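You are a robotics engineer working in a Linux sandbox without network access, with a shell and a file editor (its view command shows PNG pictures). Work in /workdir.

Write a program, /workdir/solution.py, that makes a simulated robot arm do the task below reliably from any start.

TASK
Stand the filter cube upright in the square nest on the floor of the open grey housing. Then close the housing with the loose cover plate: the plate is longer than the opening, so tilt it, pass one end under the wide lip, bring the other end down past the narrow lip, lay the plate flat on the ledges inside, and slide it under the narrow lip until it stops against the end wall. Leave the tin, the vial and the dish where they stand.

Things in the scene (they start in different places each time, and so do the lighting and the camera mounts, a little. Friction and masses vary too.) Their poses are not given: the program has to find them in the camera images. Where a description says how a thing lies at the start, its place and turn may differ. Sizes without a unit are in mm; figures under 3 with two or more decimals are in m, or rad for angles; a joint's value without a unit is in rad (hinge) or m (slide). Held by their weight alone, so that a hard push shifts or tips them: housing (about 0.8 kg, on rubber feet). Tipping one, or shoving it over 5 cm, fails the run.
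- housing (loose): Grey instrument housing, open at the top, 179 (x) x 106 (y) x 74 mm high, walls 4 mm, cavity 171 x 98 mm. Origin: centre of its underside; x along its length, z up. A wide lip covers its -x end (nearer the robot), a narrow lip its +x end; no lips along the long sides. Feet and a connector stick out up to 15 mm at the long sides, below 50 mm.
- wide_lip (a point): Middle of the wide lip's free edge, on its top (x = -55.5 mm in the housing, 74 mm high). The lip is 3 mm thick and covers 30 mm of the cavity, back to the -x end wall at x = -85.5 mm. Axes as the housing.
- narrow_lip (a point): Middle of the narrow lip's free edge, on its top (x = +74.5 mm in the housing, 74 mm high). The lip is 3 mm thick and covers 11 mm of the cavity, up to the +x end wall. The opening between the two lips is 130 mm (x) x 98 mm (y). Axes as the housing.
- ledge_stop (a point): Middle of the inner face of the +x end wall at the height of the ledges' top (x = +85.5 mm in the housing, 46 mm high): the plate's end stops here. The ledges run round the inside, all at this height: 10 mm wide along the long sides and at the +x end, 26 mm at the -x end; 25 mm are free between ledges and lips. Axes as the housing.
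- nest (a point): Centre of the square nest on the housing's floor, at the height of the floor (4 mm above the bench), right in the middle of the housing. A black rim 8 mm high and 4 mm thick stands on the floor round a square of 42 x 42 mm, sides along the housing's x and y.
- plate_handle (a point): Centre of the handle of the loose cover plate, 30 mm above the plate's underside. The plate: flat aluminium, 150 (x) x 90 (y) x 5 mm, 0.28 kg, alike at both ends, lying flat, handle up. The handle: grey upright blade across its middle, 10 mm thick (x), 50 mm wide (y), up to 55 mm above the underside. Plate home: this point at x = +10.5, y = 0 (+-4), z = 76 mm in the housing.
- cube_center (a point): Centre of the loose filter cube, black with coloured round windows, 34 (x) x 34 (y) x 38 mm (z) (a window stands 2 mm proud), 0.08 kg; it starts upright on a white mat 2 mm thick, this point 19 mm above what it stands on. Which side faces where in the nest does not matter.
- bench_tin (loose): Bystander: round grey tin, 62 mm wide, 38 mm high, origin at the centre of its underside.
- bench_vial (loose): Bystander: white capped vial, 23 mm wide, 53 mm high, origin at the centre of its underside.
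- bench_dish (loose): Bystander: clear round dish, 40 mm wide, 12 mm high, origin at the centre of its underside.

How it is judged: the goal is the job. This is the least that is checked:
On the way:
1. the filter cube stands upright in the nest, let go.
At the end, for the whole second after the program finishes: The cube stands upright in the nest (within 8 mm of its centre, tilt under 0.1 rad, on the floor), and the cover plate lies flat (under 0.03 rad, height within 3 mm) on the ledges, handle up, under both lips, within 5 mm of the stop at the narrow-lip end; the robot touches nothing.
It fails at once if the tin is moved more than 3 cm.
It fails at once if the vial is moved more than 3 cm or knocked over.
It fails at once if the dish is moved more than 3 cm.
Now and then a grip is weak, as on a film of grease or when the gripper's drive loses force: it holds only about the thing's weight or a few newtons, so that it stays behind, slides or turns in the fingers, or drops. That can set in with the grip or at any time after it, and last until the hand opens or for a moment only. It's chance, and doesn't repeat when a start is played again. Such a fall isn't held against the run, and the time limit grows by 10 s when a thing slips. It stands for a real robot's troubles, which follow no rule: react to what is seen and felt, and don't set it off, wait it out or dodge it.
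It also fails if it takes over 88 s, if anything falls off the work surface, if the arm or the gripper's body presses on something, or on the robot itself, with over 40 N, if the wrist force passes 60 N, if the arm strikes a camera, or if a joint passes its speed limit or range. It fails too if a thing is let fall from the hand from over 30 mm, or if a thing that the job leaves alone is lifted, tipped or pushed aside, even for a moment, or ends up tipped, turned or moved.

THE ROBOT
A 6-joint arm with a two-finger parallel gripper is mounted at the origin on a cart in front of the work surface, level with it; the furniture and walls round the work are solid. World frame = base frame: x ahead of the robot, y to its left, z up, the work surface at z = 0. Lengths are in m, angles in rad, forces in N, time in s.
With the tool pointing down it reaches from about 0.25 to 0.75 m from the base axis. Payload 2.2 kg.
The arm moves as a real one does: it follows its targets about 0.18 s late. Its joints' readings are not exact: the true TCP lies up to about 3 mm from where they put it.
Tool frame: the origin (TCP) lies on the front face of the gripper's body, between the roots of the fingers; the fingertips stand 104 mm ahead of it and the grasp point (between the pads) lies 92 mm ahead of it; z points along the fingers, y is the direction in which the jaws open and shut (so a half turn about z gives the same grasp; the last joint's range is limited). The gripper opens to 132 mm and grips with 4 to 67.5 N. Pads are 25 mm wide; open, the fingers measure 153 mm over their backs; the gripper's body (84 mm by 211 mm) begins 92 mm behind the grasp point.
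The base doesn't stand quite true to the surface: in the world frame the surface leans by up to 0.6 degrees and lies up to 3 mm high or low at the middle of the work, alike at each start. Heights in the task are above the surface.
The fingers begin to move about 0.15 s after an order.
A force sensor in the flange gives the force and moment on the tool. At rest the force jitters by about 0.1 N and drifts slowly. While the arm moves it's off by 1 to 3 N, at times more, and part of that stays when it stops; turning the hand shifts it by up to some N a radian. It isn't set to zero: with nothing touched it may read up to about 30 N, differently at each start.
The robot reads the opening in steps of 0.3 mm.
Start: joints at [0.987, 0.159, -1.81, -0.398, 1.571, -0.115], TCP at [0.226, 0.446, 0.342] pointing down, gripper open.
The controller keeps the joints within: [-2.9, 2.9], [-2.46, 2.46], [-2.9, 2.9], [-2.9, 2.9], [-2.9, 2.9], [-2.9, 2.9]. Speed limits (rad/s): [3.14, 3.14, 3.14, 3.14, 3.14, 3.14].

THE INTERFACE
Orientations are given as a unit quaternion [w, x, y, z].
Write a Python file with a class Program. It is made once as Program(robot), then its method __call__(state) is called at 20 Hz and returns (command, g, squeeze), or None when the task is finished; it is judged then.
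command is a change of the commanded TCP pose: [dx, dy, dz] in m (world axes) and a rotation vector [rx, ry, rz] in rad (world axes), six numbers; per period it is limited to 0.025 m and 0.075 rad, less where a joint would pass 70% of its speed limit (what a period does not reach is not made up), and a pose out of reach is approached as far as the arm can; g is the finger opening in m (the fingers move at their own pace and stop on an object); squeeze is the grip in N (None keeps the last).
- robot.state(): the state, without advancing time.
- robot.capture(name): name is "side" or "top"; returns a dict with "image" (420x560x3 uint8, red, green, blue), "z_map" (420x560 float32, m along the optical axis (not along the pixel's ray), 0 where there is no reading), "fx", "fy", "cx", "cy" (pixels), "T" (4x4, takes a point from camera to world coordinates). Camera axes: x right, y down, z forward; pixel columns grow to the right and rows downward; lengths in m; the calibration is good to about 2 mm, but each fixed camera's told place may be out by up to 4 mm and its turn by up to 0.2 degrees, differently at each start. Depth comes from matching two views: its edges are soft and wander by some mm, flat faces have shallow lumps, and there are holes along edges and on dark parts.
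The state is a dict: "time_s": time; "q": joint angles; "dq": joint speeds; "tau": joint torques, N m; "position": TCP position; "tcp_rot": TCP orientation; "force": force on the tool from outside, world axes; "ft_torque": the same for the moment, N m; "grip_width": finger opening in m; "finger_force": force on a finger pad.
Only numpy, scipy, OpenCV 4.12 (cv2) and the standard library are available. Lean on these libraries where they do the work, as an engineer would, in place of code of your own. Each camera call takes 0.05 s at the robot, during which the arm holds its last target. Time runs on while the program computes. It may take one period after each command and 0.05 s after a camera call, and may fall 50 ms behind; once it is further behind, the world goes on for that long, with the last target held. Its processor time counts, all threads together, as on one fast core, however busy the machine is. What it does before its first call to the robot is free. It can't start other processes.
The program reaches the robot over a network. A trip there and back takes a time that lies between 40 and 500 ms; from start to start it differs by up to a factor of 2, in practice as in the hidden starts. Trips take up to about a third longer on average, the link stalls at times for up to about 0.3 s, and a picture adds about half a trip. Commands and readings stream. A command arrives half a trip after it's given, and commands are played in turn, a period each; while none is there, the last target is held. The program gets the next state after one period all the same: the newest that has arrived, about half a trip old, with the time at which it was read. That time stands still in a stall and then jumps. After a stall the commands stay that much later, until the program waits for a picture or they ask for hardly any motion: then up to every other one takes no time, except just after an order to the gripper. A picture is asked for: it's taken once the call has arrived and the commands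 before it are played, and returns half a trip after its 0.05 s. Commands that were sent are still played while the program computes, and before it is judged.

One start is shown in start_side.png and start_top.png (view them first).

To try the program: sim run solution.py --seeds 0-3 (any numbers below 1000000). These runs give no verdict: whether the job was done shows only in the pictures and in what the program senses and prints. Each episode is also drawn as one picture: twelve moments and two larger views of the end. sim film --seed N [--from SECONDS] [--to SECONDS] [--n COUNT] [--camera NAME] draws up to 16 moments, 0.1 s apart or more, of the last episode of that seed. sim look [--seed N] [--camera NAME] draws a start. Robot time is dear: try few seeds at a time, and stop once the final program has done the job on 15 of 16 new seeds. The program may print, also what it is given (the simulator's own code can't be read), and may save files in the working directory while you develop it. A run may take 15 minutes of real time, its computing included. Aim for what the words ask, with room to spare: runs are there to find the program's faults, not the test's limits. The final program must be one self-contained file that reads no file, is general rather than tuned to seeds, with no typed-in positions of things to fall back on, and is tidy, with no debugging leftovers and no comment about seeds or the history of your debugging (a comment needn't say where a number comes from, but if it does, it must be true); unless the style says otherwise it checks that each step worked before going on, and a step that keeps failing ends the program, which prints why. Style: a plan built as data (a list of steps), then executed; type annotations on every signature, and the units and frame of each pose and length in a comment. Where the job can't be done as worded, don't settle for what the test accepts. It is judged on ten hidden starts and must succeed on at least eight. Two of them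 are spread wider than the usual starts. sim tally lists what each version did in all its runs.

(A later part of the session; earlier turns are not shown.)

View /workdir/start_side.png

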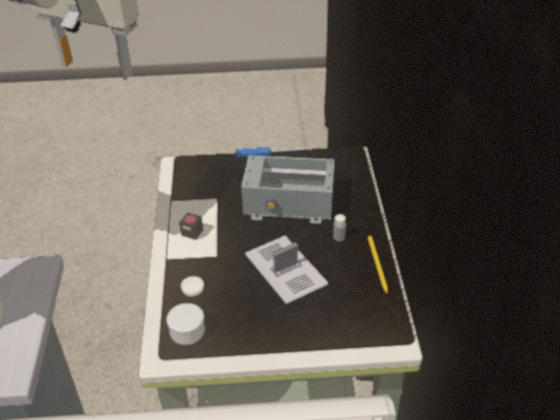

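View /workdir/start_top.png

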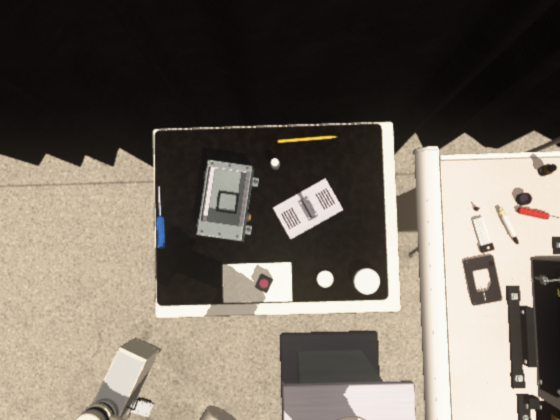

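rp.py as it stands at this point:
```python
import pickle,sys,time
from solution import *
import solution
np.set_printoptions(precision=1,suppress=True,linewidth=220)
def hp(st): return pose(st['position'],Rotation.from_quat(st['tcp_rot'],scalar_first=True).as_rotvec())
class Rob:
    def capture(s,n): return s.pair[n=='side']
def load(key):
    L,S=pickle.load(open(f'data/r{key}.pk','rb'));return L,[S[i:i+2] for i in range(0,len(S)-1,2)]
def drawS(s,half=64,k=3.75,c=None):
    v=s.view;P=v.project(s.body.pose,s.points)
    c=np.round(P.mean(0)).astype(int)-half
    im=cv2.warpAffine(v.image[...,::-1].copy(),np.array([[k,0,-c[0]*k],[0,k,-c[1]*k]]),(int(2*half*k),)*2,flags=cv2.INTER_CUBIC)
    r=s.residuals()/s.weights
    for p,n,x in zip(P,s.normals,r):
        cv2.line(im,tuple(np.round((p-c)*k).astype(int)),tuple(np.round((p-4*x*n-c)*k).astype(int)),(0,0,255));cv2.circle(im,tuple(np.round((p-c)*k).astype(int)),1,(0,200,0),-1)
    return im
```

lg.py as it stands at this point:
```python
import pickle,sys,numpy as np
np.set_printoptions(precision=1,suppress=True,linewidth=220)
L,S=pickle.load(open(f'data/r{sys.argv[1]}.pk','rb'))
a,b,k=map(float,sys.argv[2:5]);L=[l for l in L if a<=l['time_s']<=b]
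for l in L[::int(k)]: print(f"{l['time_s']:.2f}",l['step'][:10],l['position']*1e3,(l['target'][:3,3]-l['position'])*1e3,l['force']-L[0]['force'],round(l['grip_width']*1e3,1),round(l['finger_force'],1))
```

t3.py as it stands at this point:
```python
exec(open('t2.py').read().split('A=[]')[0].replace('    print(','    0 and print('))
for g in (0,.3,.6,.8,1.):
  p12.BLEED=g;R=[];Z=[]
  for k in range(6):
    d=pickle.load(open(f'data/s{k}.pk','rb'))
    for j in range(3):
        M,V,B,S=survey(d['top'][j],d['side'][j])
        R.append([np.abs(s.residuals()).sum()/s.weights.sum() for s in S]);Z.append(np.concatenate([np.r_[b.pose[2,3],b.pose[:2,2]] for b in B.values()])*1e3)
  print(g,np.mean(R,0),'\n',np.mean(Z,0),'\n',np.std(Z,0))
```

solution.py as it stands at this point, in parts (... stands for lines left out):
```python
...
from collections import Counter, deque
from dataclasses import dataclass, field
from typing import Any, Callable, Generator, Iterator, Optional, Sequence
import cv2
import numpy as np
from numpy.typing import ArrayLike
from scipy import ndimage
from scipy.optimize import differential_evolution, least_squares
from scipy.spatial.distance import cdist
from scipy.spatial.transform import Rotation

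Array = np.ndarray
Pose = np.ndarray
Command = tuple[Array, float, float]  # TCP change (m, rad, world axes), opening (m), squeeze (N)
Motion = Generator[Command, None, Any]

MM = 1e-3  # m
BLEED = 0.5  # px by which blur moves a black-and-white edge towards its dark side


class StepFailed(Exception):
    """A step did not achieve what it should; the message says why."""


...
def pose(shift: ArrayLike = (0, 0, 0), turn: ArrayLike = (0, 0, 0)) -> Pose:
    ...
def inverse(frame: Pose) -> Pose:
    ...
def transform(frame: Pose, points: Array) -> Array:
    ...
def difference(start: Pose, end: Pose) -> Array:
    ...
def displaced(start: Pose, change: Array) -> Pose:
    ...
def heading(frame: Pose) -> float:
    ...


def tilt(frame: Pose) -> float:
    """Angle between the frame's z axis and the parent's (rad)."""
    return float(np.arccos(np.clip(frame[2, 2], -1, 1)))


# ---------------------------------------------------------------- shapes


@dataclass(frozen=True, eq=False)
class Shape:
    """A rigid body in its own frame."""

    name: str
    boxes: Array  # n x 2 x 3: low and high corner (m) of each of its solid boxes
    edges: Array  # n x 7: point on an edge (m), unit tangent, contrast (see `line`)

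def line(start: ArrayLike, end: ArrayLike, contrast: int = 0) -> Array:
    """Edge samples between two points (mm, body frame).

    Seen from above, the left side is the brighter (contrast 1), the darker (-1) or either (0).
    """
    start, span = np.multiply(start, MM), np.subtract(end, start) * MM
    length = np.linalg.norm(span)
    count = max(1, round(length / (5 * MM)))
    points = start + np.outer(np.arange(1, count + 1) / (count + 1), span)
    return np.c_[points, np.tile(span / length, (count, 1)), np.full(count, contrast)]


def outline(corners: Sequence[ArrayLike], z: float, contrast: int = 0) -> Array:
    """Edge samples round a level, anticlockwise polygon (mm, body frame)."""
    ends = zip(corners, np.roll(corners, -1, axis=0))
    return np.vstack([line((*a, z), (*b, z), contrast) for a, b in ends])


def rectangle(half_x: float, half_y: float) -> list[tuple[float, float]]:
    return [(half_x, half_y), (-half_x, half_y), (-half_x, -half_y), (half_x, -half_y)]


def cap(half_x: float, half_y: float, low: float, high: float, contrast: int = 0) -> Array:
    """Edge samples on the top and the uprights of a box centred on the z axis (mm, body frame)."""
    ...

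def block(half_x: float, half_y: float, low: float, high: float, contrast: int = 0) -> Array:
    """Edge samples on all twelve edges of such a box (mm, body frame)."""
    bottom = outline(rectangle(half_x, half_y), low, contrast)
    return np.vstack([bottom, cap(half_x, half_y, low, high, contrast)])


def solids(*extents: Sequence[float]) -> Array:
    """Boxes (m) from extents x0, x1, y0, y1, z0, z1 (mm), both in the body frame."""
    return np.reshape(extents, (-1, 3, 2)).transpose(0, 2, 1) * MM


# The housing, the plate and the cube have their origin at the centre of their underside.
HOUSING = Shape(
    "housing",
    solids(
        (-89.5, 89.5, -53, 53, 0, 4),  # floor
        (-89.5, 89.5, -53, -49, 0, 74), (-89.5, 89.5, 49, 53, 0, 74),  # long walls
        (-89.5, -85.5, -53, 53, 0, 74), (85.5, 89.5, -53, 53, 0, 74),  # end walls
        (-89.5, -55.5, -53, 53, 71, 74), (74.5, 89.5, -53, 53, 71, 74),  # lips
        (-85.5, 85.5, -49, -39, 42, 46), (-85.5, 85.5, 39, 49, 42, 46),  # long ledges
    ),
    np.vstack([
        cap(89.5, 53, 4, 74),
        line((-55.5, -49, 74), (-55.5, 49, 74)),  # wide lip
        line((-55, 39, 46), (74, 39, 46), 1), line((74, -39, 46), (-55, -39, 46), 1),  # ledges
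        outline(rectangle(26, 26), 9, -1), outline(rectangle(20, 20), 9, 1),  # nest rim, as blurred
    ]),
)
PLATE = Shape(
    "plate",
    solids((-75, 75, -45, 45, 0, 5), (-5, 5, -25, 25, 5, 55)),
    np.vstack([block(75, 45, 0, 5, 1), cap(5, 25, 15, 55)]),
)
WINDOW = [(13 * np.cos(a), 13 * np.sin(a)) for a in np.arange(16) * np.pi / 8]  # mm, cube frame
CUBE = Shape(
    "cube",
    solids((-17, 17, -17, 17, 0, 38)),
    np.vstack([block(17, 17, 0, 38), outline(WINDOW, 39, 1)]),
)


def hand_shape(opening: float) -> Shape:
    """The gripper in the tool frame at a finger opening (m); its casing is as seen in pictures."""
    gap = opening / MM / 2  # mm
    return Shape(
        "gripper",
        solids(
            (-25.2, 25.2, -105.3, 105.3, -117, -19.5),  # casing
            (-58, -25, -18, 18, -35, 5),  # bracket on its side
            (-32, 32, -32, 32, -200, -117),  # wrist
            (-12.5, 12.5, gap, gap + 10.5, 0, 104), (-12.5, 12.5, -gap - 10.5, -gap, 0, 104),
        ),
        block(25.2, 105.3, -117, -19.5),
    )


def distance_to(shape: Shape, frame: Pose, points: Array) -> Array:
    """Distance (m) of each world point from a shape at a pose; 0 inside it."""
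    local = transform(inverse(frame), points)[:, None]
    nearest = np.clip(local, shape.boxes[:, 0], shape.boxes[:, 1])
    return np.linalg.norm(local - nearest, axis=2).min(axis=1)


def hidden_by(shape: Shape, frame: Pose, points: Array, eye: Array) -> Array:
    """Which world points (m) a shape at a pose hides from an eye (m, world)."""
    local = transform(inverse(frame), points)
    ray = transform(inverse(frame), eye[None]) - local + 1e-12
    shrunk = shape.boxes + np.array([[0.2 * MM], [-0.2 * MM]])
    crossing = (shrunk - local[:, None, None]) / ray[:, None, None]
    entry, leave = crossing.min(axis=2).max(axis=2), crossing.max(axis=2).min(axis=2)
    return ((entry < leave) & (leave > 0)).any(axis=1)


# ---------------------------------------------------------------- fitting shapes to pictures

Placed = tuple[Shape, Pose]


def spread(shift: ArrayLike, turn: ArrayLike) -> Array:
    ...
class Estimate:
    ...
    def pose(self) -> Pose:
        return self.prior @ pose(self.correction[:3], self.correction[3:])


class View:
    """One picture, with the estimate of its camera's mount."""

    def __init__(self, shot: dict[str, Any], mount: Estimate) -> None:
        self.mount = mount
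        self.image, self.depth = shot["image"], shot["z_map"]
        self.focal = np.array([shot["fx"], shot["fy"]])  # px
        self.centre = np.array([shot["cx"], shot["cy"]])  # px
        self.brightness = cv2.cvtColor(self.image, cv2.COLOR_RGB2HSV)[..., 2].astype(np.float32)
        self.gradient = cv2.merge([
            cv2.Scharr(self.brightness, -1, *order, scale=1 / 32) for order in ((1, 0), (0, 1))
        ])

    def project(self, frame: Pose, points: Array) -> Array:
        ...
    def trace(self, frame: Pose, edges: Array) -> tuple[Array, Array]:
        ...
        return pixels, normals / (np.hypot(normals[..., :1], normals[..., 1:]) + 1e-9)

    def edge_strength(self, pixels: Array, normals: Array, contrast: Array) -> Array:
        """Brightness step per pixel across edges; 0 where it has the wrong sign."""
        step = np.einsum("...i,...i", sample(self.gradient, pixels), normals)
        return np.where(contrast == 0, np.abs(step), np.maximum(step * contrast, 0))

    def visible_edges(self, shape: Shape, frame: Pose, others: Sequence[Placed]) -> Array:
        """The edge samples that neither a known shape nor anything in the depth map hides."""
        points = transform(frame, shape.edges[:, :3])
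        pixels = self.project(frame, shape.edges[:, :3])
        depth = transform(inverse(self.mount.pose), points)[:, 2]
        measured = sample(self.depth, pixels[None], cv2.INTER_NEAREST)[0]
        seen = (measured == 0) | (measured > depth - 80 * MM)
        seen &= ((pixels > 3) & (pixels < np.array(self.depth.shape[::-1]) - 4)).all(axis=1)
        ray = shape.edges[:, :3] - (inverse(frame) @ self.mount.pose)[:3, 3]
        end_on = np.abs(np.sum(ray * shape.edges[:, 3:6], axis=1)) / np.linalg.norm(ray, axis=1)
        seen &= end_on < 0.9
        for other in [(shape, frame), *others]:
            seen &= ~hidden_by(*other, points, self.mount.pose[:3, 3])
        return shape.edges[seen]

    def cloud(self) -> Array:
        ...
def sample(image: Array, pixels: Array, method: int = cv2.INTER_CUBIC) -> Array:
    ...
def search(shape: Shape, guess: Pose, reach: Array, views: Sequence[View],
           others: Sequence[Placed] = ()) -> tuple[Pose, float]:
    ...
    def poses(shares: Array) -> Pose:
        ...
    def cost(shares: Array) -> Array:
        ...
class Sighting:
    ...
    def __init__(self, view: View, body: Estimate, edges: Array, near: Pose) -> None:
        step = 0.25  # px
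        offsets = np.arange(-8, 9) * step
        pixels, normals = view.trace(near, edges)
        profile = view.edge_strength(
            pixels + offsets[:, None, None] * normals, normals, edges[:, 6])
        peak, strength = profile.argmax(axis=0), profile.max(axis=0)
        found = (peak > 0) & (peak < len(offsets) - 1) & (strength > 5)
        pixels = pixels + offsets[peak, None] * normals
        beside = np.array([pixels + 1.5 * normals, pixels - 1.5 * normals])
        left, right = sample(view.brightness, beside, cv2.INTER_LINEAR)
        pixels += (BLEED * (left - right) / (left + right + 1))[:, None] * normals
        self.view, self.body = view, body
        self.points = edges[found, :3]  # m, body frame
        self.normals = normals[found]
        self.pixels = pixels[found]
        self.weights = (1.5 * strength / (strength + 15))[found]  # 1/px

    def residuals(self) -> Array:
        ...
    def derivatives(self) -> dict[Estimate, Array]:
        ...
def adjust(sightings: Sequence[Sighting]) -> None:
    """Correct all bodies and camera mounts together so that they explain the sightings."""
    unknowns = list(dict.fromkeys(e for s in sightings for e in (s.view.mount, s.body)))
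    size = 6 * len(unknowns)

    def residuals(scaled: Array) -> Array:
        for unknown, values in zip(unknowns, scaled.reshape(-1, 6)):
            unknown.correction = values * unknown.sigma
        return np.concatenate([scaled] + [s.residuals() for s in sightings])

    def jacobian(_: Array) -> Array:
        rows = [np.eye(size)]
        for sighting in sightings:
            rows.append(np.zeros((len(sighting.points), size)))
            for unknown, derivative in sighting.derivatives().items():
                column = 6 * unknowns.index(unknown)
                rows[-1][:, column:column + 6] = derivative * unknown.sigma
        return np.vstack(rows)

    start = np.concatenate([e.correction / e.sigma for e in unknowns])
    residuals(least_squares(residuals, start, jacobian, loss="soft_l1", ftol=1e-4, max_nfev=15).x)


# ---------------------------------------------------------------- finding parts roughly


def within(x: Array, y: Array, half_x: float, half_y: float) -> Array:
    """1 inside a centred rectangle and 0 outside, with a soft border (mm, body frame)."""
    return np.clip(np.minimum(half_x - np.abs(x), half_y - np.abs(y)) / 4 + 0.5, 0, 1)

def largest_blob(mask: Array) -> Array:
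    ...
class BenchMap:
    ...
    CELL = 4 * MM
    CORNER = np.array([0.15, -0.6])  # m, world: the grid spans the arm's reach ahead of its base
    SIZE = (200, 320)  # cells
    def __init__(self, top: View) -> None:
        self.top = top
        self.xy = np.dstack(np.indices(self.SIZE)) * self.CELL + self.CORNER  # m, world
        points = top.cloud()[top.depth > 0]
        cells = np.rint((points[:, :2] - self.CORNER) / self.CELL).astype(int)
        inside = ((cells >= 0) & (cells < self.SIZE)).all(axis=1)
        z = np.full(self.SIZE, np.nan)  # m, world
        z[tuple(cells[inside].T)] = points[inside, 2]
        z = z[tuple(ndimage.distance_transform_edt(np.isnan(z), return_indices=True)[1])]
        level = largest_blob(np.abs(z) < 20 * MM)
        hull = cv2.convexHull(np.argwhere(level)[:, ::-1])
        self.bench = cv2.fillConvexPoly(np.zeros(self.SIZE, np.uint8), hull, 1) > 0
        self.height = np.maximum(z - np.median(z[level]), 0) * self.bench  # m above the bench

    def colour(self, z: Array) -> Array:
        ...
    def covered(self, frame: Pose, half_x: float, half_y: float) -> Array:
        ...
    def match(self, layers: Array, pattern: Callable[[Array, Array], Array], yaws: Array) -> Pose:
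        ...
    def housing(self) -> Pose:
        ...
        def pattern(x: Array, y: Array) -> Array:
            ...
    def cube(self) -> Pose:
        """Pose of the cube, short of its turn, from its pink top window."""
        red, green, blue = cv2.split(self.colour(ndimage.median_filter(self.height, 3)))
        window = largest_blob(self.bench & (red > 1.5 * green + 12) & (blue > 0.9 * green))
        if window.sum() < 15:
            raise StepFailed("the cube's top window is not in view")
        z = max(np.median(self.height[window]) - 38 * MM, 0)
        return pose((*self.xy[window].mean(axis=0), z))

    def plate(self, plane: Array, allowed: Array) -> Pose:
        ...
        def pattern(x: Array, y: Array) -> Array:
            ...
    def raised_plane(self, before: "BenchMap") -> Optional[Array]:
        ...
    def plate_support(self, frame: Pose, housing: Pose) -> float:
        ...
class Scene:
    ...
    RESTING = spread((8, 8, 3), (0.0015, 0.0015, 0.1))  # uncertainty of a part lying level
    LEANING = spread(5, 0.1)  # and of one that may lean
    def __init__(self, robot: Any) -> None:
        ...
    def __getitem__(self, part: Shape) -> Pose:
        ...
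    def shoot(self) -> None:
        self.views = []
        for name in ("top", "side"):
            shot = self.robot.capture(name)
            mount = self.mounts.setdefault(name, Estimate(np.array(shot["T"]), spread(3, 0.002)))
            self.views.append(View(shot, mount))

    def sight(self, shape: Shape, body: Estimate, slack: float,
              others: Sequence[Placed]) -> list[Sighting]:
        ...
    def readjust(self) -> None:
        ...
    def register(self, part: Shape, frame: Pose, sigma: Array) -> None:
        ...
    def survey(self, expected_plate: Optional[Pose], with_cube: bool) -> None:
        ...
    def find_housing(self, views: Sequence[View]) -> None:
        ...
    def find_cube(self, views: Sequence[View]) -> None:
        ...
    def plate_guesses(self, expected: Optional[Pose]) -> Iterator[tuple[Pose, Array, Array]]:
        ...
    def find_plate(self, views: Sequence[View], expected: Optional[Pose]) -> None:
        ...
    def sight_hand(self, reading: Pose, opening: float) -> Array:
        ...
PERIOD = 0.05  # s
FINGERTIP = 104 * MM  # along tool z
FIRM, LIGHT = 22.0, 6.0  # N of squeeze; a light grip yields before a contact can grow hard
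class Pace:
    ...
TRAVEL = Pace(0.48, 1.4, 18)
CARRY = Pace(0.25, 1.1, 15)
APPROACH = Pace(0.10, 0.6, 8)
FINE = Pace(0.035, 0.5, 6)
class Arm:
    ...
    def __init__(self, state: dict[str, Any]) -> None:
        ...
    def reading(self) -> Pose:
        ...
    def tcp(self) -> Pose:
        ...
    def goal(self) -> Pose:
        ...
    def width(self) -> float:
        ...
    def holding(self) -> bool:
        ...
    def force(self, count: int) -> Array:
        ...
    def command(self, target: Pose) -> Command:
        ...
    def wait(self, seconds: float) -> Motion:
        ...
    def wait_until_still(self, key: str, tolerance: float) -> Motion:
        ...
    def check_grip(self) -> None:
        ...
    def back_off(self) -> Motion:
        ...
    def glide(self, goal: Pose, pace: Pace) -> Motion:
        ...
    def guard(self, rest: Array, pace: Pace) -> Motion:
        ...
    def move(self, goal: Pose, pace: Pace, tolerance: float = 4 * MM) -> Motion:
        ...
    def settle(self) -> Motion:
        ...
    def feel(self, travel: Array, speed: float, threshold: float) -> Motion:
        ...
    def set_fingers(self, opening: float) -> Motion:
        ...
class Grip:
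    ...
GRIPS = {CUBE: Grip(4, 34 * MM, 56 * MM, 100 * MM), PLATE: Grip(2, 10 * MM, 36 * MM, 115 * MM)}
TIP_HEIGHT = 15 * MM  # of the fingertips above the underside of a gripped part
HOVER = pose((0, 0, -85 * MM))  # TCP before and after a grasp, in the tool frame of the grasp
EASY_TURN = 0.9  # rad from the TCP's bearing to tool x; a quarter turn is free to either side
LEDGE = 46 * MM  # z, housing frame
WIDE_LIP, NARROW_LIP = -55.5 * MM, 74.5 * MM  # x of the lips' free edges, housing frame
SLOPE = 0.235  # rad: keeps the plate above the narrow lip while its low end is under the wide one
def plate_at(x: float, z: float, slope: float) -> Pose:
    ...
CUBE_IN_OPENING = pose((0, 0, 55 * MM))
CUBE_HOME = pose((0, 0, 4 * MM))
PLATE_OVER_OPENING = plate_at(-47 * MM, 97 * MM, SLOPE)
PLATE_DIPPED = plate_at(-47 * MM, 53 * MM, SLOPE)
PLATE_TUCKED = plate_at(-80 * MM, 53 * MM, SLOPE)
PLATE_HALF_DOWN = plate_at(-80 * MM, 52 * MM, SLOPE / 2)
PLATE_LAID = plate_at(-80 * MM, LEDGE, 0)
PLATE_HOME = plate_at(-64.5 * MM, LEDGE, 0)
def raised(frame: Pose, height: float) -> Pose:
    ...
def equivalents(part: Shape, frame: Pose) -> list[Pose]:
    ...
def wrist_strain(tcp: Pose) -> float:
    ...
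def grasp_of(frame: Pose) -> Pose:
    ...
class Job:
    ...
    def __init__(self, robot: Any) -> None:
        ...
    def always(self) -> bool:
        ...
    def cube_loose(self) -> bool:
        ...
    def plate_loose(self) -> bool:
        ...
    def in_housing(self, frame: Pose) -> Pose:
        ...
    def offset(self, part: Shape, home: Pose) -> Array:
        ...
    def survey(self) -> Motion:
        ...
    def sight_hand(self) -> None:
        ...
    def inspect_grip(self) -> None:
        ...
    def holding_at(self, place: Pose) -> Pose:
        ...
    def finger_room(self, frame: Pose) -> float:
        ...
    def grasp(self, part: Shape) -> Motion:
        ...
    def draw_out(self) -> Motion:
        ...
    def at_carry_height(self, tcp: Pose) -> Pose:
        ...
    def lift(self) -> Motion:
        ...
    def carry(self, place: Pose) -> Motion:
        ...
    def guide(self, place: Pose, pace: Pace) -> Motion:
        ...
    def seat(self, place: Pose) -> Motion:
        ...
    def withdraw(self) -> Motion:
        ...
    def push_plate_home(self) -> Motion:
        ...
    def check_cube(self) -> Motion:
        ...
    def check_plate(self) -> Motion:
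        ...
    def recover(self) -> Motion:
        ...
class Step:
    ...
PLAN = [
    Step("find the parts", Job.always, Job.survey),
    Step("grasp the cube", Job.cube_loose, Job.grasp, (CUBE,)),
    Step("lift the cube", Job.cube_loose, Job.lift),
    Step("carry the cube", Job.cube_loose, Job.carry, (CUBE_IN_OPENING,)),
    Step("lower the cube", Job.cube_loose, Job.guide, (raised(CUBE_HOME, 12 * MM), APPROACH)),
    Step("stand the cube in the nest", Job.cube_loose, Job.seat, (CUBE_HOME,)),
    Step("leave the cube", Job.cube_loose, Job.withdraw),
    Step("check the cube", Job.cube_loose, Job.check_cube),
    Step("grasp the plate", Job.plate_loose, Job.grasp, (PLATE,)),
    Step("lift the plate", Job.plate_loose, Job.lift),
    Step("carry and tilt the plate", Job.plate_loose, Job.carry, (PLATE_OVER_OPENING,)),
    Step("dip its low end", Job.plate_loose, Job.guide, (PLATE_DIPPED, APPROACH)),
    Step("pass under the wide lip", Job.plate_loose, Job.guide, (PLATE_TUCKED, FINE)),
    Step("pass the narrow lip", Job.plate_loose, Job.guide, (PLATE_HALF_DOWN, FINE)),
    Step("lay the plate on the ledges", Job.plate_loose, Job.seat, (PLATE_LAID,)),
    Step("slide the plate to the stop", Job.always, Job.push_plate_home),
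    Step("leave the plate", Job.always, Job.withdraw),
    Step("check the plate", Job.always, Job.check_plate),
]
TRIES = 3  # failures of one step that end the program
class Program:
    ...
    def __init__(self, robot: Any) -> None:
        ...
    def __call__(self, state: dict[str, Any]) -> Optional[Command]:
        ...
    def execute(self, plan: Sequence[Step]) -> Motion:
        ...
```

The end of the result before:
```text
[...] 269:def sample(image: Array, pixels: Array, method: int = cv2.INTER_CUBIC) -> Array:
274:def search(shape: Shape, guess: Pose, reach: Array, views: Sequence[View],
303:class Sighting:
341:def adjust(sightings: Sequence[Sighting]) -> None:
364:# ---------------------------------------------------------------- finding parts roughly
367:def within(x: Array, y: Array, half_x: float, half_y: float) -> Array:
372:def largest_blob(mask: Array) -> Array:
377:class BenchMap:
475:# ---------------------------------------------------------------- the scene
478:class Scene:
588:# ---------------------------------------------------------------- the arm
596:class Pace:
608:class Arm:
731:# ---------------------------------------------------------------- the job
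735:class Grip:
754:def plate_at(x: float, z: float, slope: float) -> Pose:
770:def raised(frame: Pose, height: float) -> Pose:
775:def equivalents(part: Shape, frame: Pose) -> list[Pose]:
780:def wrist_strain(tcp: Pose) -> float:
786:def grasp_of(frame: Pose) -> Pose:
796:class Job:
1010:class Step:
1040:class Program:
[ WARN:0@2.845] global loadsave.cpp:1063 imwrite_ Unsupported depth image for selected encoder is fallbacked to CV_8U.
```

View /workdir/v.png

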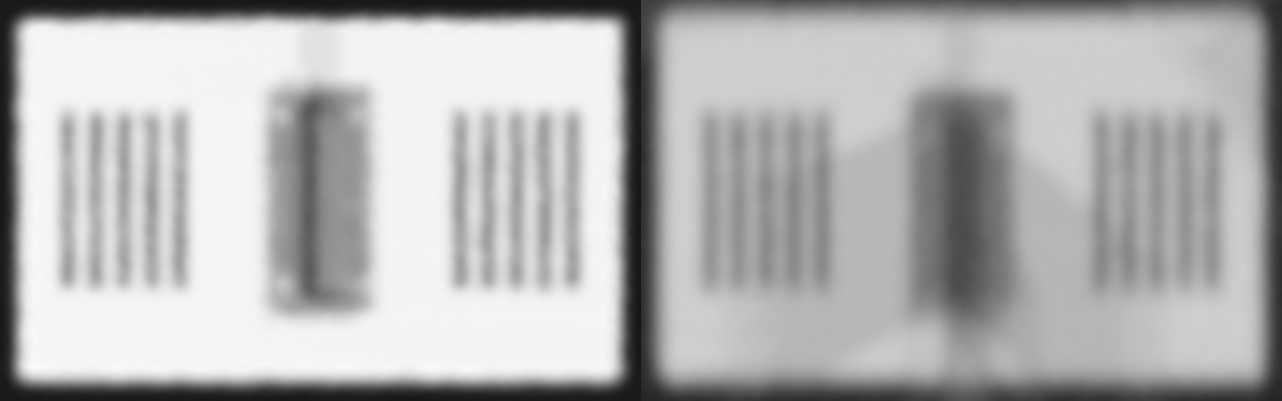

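```bash
cd /workdir; cat > ed.py <<'E'
class Ed:
    def __init__(e,f='solution.py'): e.f=f;e.s=open(f).read()
    def rep(e,a,b):
        assert e.s.count(a)==1,(e.s.count(a),a);e.s=e.s.replace(a,b)
    def span(e,a,b,t):
        i=e.s.index(a);j=e.s.index(b,i);e.s=e.s[:i]+t+e.s[j:]
    def save(e): open(e.f,'w').write(e.s)
E
python3 - <<'E'
from ed import Ed
e=Ed()
e.span("def tilt(","# ---------------------------------------------------------------- shapes","")
e.rep("    edges: Array  # n x 7: point on an edge (m), unit tangent, contrast (see `line`)","    edges: dict[str, Array]  # for each camera, samples (see `line`) of the edges it shows well")
e.rep('''    """Edge samples between two points (mm, body frame).
''','''    """Edge samples between two points (mm, body frame): point (m), unit tangent and contrast.
''')
e.span("def rectangle(","def solids",'''def rectangle(half_x: float, half_y: float, z: float, contrast: int = 0, x: float = 0) -> Array:
    """Edge samples round a level rectangle centred at (x, 0, z) (mm, body frame)."""
    return outline(CORNERS * (half_x, half_y) + (x, 0), z, contrast)


def uprights(half_x: float, half_y: float, low: float, high: float) -> Array:
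    """Edge samples on the upright edges of a box centred on the z axis (mm, body frame)."""
    return np.vstack([line((*xy, low), (*xy, high)) for xy in CORNERS * (half_x, half_y)])


''')
e.rep('''@dataclass(frozen=True, eq=False)
class Shape:''','''CORNERS = np.array([(1, 1), (-1, 1), (-1, -1), (1, -1)])


@dataclass(frozen=True, eq=False)
class Shape:''')
e.rep("shapes\n\n\nCORNERS","shapes\n\nCORNERS")
e.span("# The housing, the plate and the cube have","def hand_shape",'''# The housing, the plate and the cube have their origin at the centre of their underside.
# Sizes are in mm in the body's frame; those of markings are as they appear in the pictures.
LIP_EDGES = np.vstack([rectangle(89.5, 53, 74, 1), line((-55.5, -49, 74), (-55.5, 49, 74), 1)])
LIP_EDGES = LIP_EDGES[np.abs(LIP_EDGES[:, 0] - 9.5 * MM) > 64 * MM]  # bare walls are too thin
HOUSING = Shape(
    "housing",
    solids(
        (-89.5, 89.5, -53, 53, 0, 4),  # floor
        (-89.5, 89.5, -53, -49, 0, 74), (-89.5, 89.5, 49, 53, 0, 74),  # long walls
        (-89.5, -85.5, -53, 53, 0, 74), (85.5, 89.5, -53, 53, 0, 74),  # end walls
        (-89.5, -55.5, -53, 53, 71, 74), (74.5, 89.5, -53, 53, 71, 74),  # lips
        (-85.5, 85.5, -49, -39, 42, 46), (-85.5, 85.5, 39, 49, 42, 46),  # long ledges
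    ),
    {
        "top": np.vstack([
            LIP_EDGES,
            line((-55, 39, 46), (74, 39, 46), 1), line((74, -39, 46), (-55, -39, 46), 1),  # ledges
            rectangle(26, 26, 9, -1), rectangle(20, 20, 9, 1),  # the nest's rim
        ]),
        "side": np.vstack([LIP_EDGES, uprights(89.5, 53, 2, 74), rectangle(89.5, 53, BOT, 1)]),
    },
)
PLATE_MARKS = np.vstack([
    rectangle(16, 22, 5, -1, x=-49), rectangle(16, 22, 5, -1, x=49),  # the fields of vents
    rectangle(13, 28, 6, -1),  # the handle's foot
])
PLATE = Shape(
    "plate",
    solids((-75, 75, -45, 45, 0, 5), (-5, 5, -25, 25, 5, 55)),
    {
        "top": np.vstack([PLATE_MARKS, rectangle(75, 45, 5, 1)]),
        "side": np.vstack([
            PLATE_MARKS, rectangle(75, 45, 5, 1), rectangle(75, 45, 0, 1),
            rectangle(5, 25, 55), uprights(5, 25, 15, 55),  # handle
        ]),
    },
)
CIRCLE = np.array([(np.cos(a), np.sin(a)) for a in np.radians(np.arange(0, 360, 15))])
WINDOW_EDGES = outline(13 * CIRCLE, 39, 1)
CUBE = Shape(
    "cube",
    solids((-17, 17, -17, 17, 0, 38)),
    {
        "top": np.vstack([WINDOW_EDGES, rectangle(17, 17, 38)]),
        "side": np.vstack([
            WINDOW_EDGES, rectangle(17, 17, 38), rectangle(17, 17, 0), uprights(17, 17, 0, 38),
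        ]),
    },
)
WINDOW = Shape("cube's window", CUBE.boxes, {"top": WINDOW_EDGES, "side": WINDOW_EDGES})
CASING_EDGES = {
    "top": rectangle(25.2, 105.3, -117, -1),  # tool z points down, so bright is on the right
    "side": np.vstack([
        rectangle(25.2, 105.3, -117), rectangle(25.2, 105.3, -19.5),
        uprights(25.2, 105.3, -117, -19.5),
    ]),
}
# Origin on the wrist's axis, 175 mm behind the TCP; x points away from the robot's base.
FOREARM = Shape("forearm", solids((-200, 0, -50, 40, -30, 30)), {})


''')
e.rep("        block(25.2, 105.3, -117, -19.5),\n","        CASING_EDGES,\n")
e.rep("BLEED = 0.5","import os;BOT=float(os.environ.get('BOT',0));WT=float(os.environ.get('WT',.7))\nBLEED = 0.5")
e.rep('''    def __init__(self, shot: dict[str, Any], mount: Estimate) -> None:
        self.mount = mount''','''    def __init__(self, camera: str, shot: dict[str, Any], mount: Estimate) -> None:
        self.camera, self.mount = camera, mount''')
e.rep("View(shot, mount)","View(name, shot, mount)")
e.span("    def visible_edges","    def cloud",'''    def visible_edges(self, shape: Shape, frame: Pose, others: Sequence[Placed]) -> Array:
        """The edge samples of a shape at a pose that are in the picture and not hidden."""
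        edges = shape.edges[self.camera]
        pixels = self.project(frame, edges[:, :3])
        seen = ((pixels > 3) & (pixels < np.array(self.depth.shape[::-1]) - 4)).all(axis=1)
        for other in [(shape, frame), *others]:
            seen &= ~hidden_by(*other, transform(frame, edges[:, :3]), self.mount.pose[:3, 3])
        return edges[seen]

''')
e.rep('''        found = (peak > 0) & (peak < len(offsets) - 1) & (strength > 5)
''','''        crowded = (cdist(pixels, pixels) < 3.5) & (cdist(edges[:, :3], edges[:, :3]) > 20 * MM)
        found = (peak > 0) & (peak < len(offsets) - 1) & (strength > 5) & ~crowded.any(axis=1)
''')
e.rep("(1.5 * strength / (strength + 15))[found]  # 1/px","(2 * WT * strength / (strength + 15))[found]  # 1/px")
e.span("    start = np.concatenate([e.correction","# ---------------------------------------------------------------- finding",'''    def loss(squares: Array) -> Array:
        """Cauchy loss, made so wide for the priors that none counts as an outlier."""
        width = np.where(np.arange(len(squares)) < size, 1e4, (0.7 * WT) ** 2)
        ratio = 1 + squares / width
        return np.array([width * np.log(ratio), 1 / ratio, np.zeros_like(ratio)])

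    start = np.concatenate([e.correction / e.sigma for e in unknowns])
    rough = least_squares(residuals, start, jacobian, method="lm", max_nfev=3).x
    residuals(least_squares(residuals, rough, jacobian, loss=loss, ftol=1e-4, max_nfev=12).x)


''')
e.rep("        z = z[tuple(ndimage.distance_transform_edt(np.isnan(z), return_indices=True)[1])]\n        level = largest_blob(np.abs(z) < 20 * MM)\n",
'''        gap, nearest = ndimage.distance_transform_edt(np.isnan(z), return_indices=True)
        z = z[tuple(nearest)]
        level = (np.abs(z) < 20 * MM) & (gap < 2)
        level = largest_blob(ndimage.binary_opening(level, iterations=3))
''')
e.rep('''        window = largest_blob(self.bench & (red > 1.5 * green + 12) & (blue > 0.9 * green))
''','''        pink = (red > 1.5 * green + 12) & (blue > 0.9 * green)
        window = largest_blob(pink & (self.height > 15 * MM))
''')
e.save()
E
cat > t7.py <<'E'
from rp import *
from collections import defaultdict
D=defaultdict(list)
def acc(shape,s):
    r=s.residuals()/s.weights; G=defaultdict(list);E=shape.edges[s.view.camera]
    for p,x in zip(s.points,r):
        e=E[np.abs(E[:,:3]-p).sum(1).argmin()]
        key=tuple('*' if abs(t)>.9999 else float(round(c*1e3,1)) for c,t in zip(p,e[3:6]))
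        G[key if '*' in key else 'win'].append(x)
    for key in G: D[shape.name,s.view.camera,str(key)].append(np.median(G[key]))
for k in range(6):
    d=pickle.load(open(f'data/s{k}.pk','rb'));r=Rob();sc=Scene(r);r.pair=[d['top'][0],d['side'][0]];sc.survey(None,True)
    print(*[sc[s][:3,3]*1e3 for s in(HOUSING,PLATE,CUBE)],sc[HOUSING][:2,2]*1e3,round(heading(sc[CUBE]),3))
    for s,g in sc.part_sightings.items():
        for x in g: acc(s,x)
for key in sys.argv[1:]:
    L,P=load(key);r=Rob();sc=Scene(r);r.pair=P[0];sc.survey(None,True);sc.hand_sightings=[];print(key)
    for p in [p for p in P if p[0]['step'].startswith(('grasp','carry'))][:5]:
        r.pair=p;print(sc.sight_hand(hp(p[0]['st']),p[0]['st']['grip_width'])*1e3,*[sc[s][:3,3]*1e3 for s in(HOUSING,PLATE,CUBE)])
    print('  ',*[m.correction*1e3 for m in sc.mounts.values()])
    for g in sc.hand_sightings:
        for x in g: acc(hand_shape(0),x)
for k in sorted(D):
    if len(D[k])>3 and (k[1]=='side' or k[0]=='gripper'): print(*k,len(D[k]),'%.2f %.2f'%(np.median(D[k]),np.std(D[k])))
E
OMP_NUM_THREADS=1 python3 t7.py 499497 501749 501734 503531
```

```text
[544.2  26.   -0.2] [637.7 294.5  -1. ] [421.8 199.5   0.8] [0.1 0. ] 0.07
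[550.5 326.5  -1.6] [581.5  73.5  -1.1] [413.5 182.4   0.7] [ 0. -0.] 0.239
[589.4 103.2   0. ] [595.8 286.1  -1.1] [398.4 217.6   1.7] [-0.1  0. ] 0.61
[579.2 288.   -1.5] [615.7  81.4  -0.3] [390.6 208.1   1.7] [-0.   0.2] 0.101
[577.6  82.4  -1.4] [550.1 282.5  -1.8] [393.3 218.7   0.3] [ 0.  -0.1] -0.582
[567.3 300.3  -0.1] [592.6 128.3  -0.6] [417.6 228.5   1.1] [-0.  -0.1] -0.115
499497
[-0.3 -0.1 -0.1 -0.1  0.1 -0.7] [541.2  25.6  -0.4] [634.7 293.8  -0.9] [418.5 199.    0.6]
[ 0.5  0.1 -0.  -0.1  0.3 -0.4] [541.7  25.7  -0.1] [635.3 293.8  -0.9] [419.3 199.    0.7]
[-0.3  0.5 -0.1 -0.8  0.1 -0.8] [541.5  25.9  -0.3] [635.1 294.   -1.2] [419.1 199.3   0.6]
[ 0.1 -0.   0.3  0.1 -0.1 -0.5] [541.6  26.   -0.1] [635.2 294.   -1.1] [419.2 199.4   0.8]
   [ 0.1  1.6  0.9 -1.5 -0.5  0.3] [-1.7 -2.  -0.5 -0.9  1.6  0.7]
501749
[-0.  -0.1  0.2 -0.1  0.1 -0.2] [550.2 325.8  -0.8] [581.2  73.1  -0.4] [413.2 182.1   1. ]
[-0.2  0.1 -0.2 -0.  -0.1 -0.3] [549.9 325.8  -0.9] [580.9  73.2  -0.4] [413.  182.2   1. ]
[-0.1  0.3 -0.2 -0.1 -0.  -0.2] [549.8 326.   -0.9] [580.7  73.3  -0.3] [412.9 182.4   1. ]
[-0.1 -0.4 -0.1  0.1  0.1 -0.2] [549.8 325.8  -0.9] [580.6  73.3  -0.3] [412.9 182.3   1. ]
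[-0.1  0.3 -0.2 -0.2 -0.  -0.3] [549.8 325.9  -1. ] [580.6  73.4  -0.4] [412.9 182.3   1. ]
   [ 1.9 -1.4 -2.   0.1  1.1  1.2] [-2.7 -2.8  3.5  0.7 -1.  -0.1]
501734
[-0.1  0.4  0.2 -0.3  0.1 -0.4] [578.  291.5  -1. ] [614.5  85.   -0.1] [389.2 211.6   2.2]
[-0.1  0.3 -0.  -0.2  0.  -0.4] [577.8 291.8  -1. ] [614.3  85.4  -0.1] [389.1 211.8   2.2]
[-0.2  0.3  0.1 -0.2  0.  -0.5] [577.8 291.9  -1. ] [614.2  85.6  -0.2] [389.  212.1   2.2]
[-0.   0.3 -0.2 -0.3  0.2 -0.5] [577.7 292.   -1.1] [614.1  85.7  -0.3] [389.  212.3   2.1]
[ 0.  -0.3 -0.   0.   0.2 -0.5] [577.7 291.9  -1.1] [614.   85.6  -0.4] [389.  212.2   2.1]
   [-2.7  0.3  0.  -0.6 -0.9  3. ] [-1.9 -3.1  0.4  0.7 -1.2  0.5]
503531
[ 0.2  0.   0.2 -0.8  0.2 -1.1] [579.   82.6  -0.8] [551.8 282.5  -1.1] [394.9 219.1   0.9]
[ 0.5  0.3 -0.1 -0.2  0.2 -0.5] [579.5  82.9  -0.6] [552.3 282.8  -1.1] [395.4 219.3   0.9]
[-0.4  0.4  0.  -0.2  0.  -0.7] [579.1  83.   -0.5] [552.  283.   -1.2] [395.1 219.6   0.9]
[-0.4  0.3  0.1 -0.3 -0.1 -0.5] [579.   83.2  -0.5] [551.9 283.1  -1.2] [395.  219.7   0.9]
[ 0.1  0.3 -0.1 -0.1  0.1 -0.2] [579.   83.3  -0.3] [551.9 283.2  -1.1] [395.1 219.8   1.1]
   [ 0.4 -2.6 -2.6  0.4 -0.3  0. ] [-1.6 -4.   2.2 -0.8  1.7  2.4]
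cube side ('*', -17.0, 0.0) 6 -0.62 0.35
cube side ('*', -17.0, 38.0) 5 1.48 0.99
cube side ('*', 17.0, 38.0) 6 -0.37 0.24
cube side (-17.0, '*', 0.0) 4 -0.78 0.24
cube side (-17.0, '*', 38.0) 6 0.11 0.39
cube side (-17.0, -17.0, '*') 6 0.14 0.35
cube side (-17.0, 17.0, '*') 4 0.41 0.15
cube side (17.0, '*', 0.0) 4 -0.46 0.54
cube side (17.0, '*', 38.0) 6 -0.32 0.33
cube side (17.0, -17.0, '*') 6 -0.07 0.30
cube side win 6 -0.92 0.10
gripper side ('*', -105.3, -117.0) 12 -0.20 0.48
gripper side ('*', -105.3, -19.5) 11 0.02 0.28
gripper side ('*', 105.3, -117.0) 19 -0.18 0.22
gripper side ('*', 105.3, -19.5) 7 0.14 0.35
gripper side (-25.2, '*', -117.0) 18 -0.19 0.14
gripper side (-25.2, '*', -19.5) 19 0.07 0.14
gripper side (-25.2, -105.3, '*') 17 -0.01 0.32
gripper side (-25.2, 105.3, '*') 19 0.02 0.38
gripper side (25.2, '*', -117.0) 19 -0.29 0.25
gripper side (25.2, -105.3, '*') 6 -0.20 0.66
gripper side (25.2, 105.3, '*') 7 -0.20 0.17
gripper top ('*', -105.3, -117.0) 19 -0.22 0.51
gripper top ('*', 105.3, -117.0) 19 -0.08 0.10
gripper top (-25.2, '*', -117.0) 19 -0.11 0.19
gripper top (25.2, '*', -117.0) 19 -0.07 0.16
housing side ('*', -53.0, 0.0) 6 -0.17 0.10
housing side ('*', -53.0, 74.0) 6 0.45 0.15
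housing side ('*', 53.0, 74.0) 6 -0.05 0.44
housing side (-55.5, '*', 74.0) 6 0.13 0.08
housing side (-89.5, '*', 74.0) 6 0.09 0.07
housing side (-89.5, -53.0, '*') 6 0.14 0.13
housing side (89.5, '*', 0.0) 4 0.08 0.08
housing side (89.5, '*', 74.0) 6 0.13 0.22
housing side (89.5, -53.0, '*') 6 0.09 0.21
housing side (89.5, 53.0, '*') 4 0.04 0.19
plate side ('*', -22.0, 5.0) 6 0.06 0.18
plate side ('*', -25.0, 55.0) 4 0.23 0.35
plate side ('*', -28.0, 6.0) 6 0.17 0.30
plate side ('*', -45.0, 0.0) 6 -0.64 0.31
plate side ('*', -45.0, 5.0) 6 0.92 0.23
plate side ('*', 22.0, 5.0) 6 0.14 0.15
plate side ('*', 25.0, 55.0) 6 -0.34 0.11
plate side ('*', 28.0, 6.0) 4 0.26 0.21
plate side ('*', 45.0, 5.0) 6 -0.01 0.09
plate side (-13.0, '*', 6.0) 5 0.21 0.16
plate side (-33.0, '*', 5.0) 5 0.25 0.13
plate side (-5.0, '*', 55.0) 6 -0.00 0.27
plate side (-5.0, -25.0, '*') 5 -0.32 1.08
plate side (-5.0, 25.0, '*') 4 0.38 0.36
plate side (-65.0, '*', 5.0) 6 0.22 0.12
plate side (-75.0, '*', 5.0) 6 0.25 0.38
plate side (13.0, '*', 6.0) 6 0.08 0.25
plate side (33.0, '*', 5.0) 6 0.28 0.16
plate side (5.0, '*', 55.0) 6 -0.01 0.23
plate side (5.0, -25.0, '*') 6 -0.46 0.98
plate side (65.0, '*', 5.0) 6 0.19 0.08
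plate side (75.0, '*', 5.0) 6 0.25 0.29
```

```bash
cd /workdir; python3 lg.py 501734 5.6 8.4 4; cat > t8.py <<'E'
from rp import *
L,P=load(501734)
def at(t): 
    x=[l for l in L if abs(l['time_s']-t)<.11];return np.mean([l['force'] for l in x],0),np.mean([l['ft_torque'] for l in x],0),x[0]['position']*1e3
for a,b in((12.6,14.0),(12.6,14.4),(12.6,15.3),(12.6,17.3),(64.8,65.9)):
    (f0,m0,_),(f1,m1,p)=at(a),at(b);print(b,p,f1-f0,(m1-m0)*1e3)
r=Rob();sc=Scene(r);r.pair=P[0];sc.survey(None,True)
for p in P[1:3]:
    r.pair=p;sc.sight_hand(hp(p[0]['st']),p[0]['st']['grip_width'])
g=[l for l in L if l['step']=='lift the cube'][0]
ih=inverse(hp(g))@sc[CUBE];print('in hand',ih[:3,3]*1e3)
l=[l for l in L if l['time_s']>14.0][0];print('at contact',difference(np.eye(4),inverse(sc[HOUSING])@hp(l)@ih)*1e3)
t=hp(P[2][0]['st']);o=[(hand_shape(.034),t),(HOUSING,sc[HOUSING])]
for sh in CUBE,WINDOW:
  f,q=search(sh,t@ih,spread((3,0,8),0),sc.views,o);print(difference(t@ih,f)*1e3,q)
E
OMP_NUM_THREADS=1 python3 t8.py
```

```text
5.63 grasp the  [389.8 210.9 122.1] [-0.4  0.1 -1.1] [0. 0. 0.] 56.1 0.0
5.83 grasp the  [389.6 211.3 122.1] [-0.2 -0.3 -1.1] [ 0.1  0.4 -0. ] 56.1 0.0
6.02 grasp the  [389.6 211.2 122. ] [-0.2 -0.3 -1. ] [ 0.   0.4 -0.3] 56.1 0.0
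6.22 grasp the  [389.6 211.2 122. ] [-0.2 -0.2 -0.9] [-0.3  0.1  0.2] 56.1 0.0
6.42 grasp the  [389.6 211.2 121.9] [-0.2 -0.2 -0.9] [-0.   0.3 -0.8] 33.9 22.0
6.62 lift the c [389.6 211.2 121.9] [-0.2 -0.2  6.4] [-0.3  0.3 -0.9] 33.9 22.0
6.82 lift the c [389.6 211.2 121.9] [-0.2 -0.2 48.7] [-0.1  0.2 -0.4] 33.9 22.0
7.03 lift the c [385.8 209.8 130.9] [ 3.6  1.2 81.9] [ 0.2 -0.8 -3.5] 33.9 22.0
7.22 lift the c [386.9 210.2 172.5] [ 2.5  0.8 47.6] [ 0.8  0.6 -1.9] 33.9 22.0
7.43 lift the c [388.1 210.6 210. ] [ 1.4  0.3 10.2] [ 0.1  0.5 -0.8] 33.9 22.0
7.63 lift the c [388.1 210.7 217.2] [1.3 0.3 3. ] [ 0.1  0.5 -1.6] 33.9 22.0
7.83 lift the c [389.  211.  219.5] [ 0.4 -0.   0.7] [-0.6  0.1 -1.3] 33.9 22.0
8.03 lift the c [389.4 211.1 220.5] [ 0.1 -0.2 -0.4] [-0.5  0.1 -1.4] 33.9 22.0
8.22 lift the c [389.5 211.2 220.9] [-0.1 -0.2 -0.7] [-0.6  0.2 -1.6] 33.9 22.0
14.0 [577.8 293.3 134.5] [-0.6 -0.   1.7] [-25.9 106.    8.6]
14.4 [578.  293.4 134.4] [-2.1 -1.2 11.5] [-138.1  609.5   34.5]
15.3 [580.6 294.5 133. ] [-8.3 -4.8 28.5] [-832.5 1966.9   56.9]
17.3 [580.8 294.6 116.1] [ 2.4  0.5 13.7] [  47.3 -623.6   -1.6]
65.9 [561.9 282.1 123.2] [-0.8  1.3  8.3] [347.  390.7   4.1]
in hand [  1.9  -0.4 119.7]
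at contact [ -0.2   3.9  15.8  13.6  -1.4 -21.1]
[ 0.9  0.  -4.   0.   0.   0. ] 0.4080633627633137
[ 2.3  0.  -4.7  0.   0.   0. ] 0.308614392962787
```

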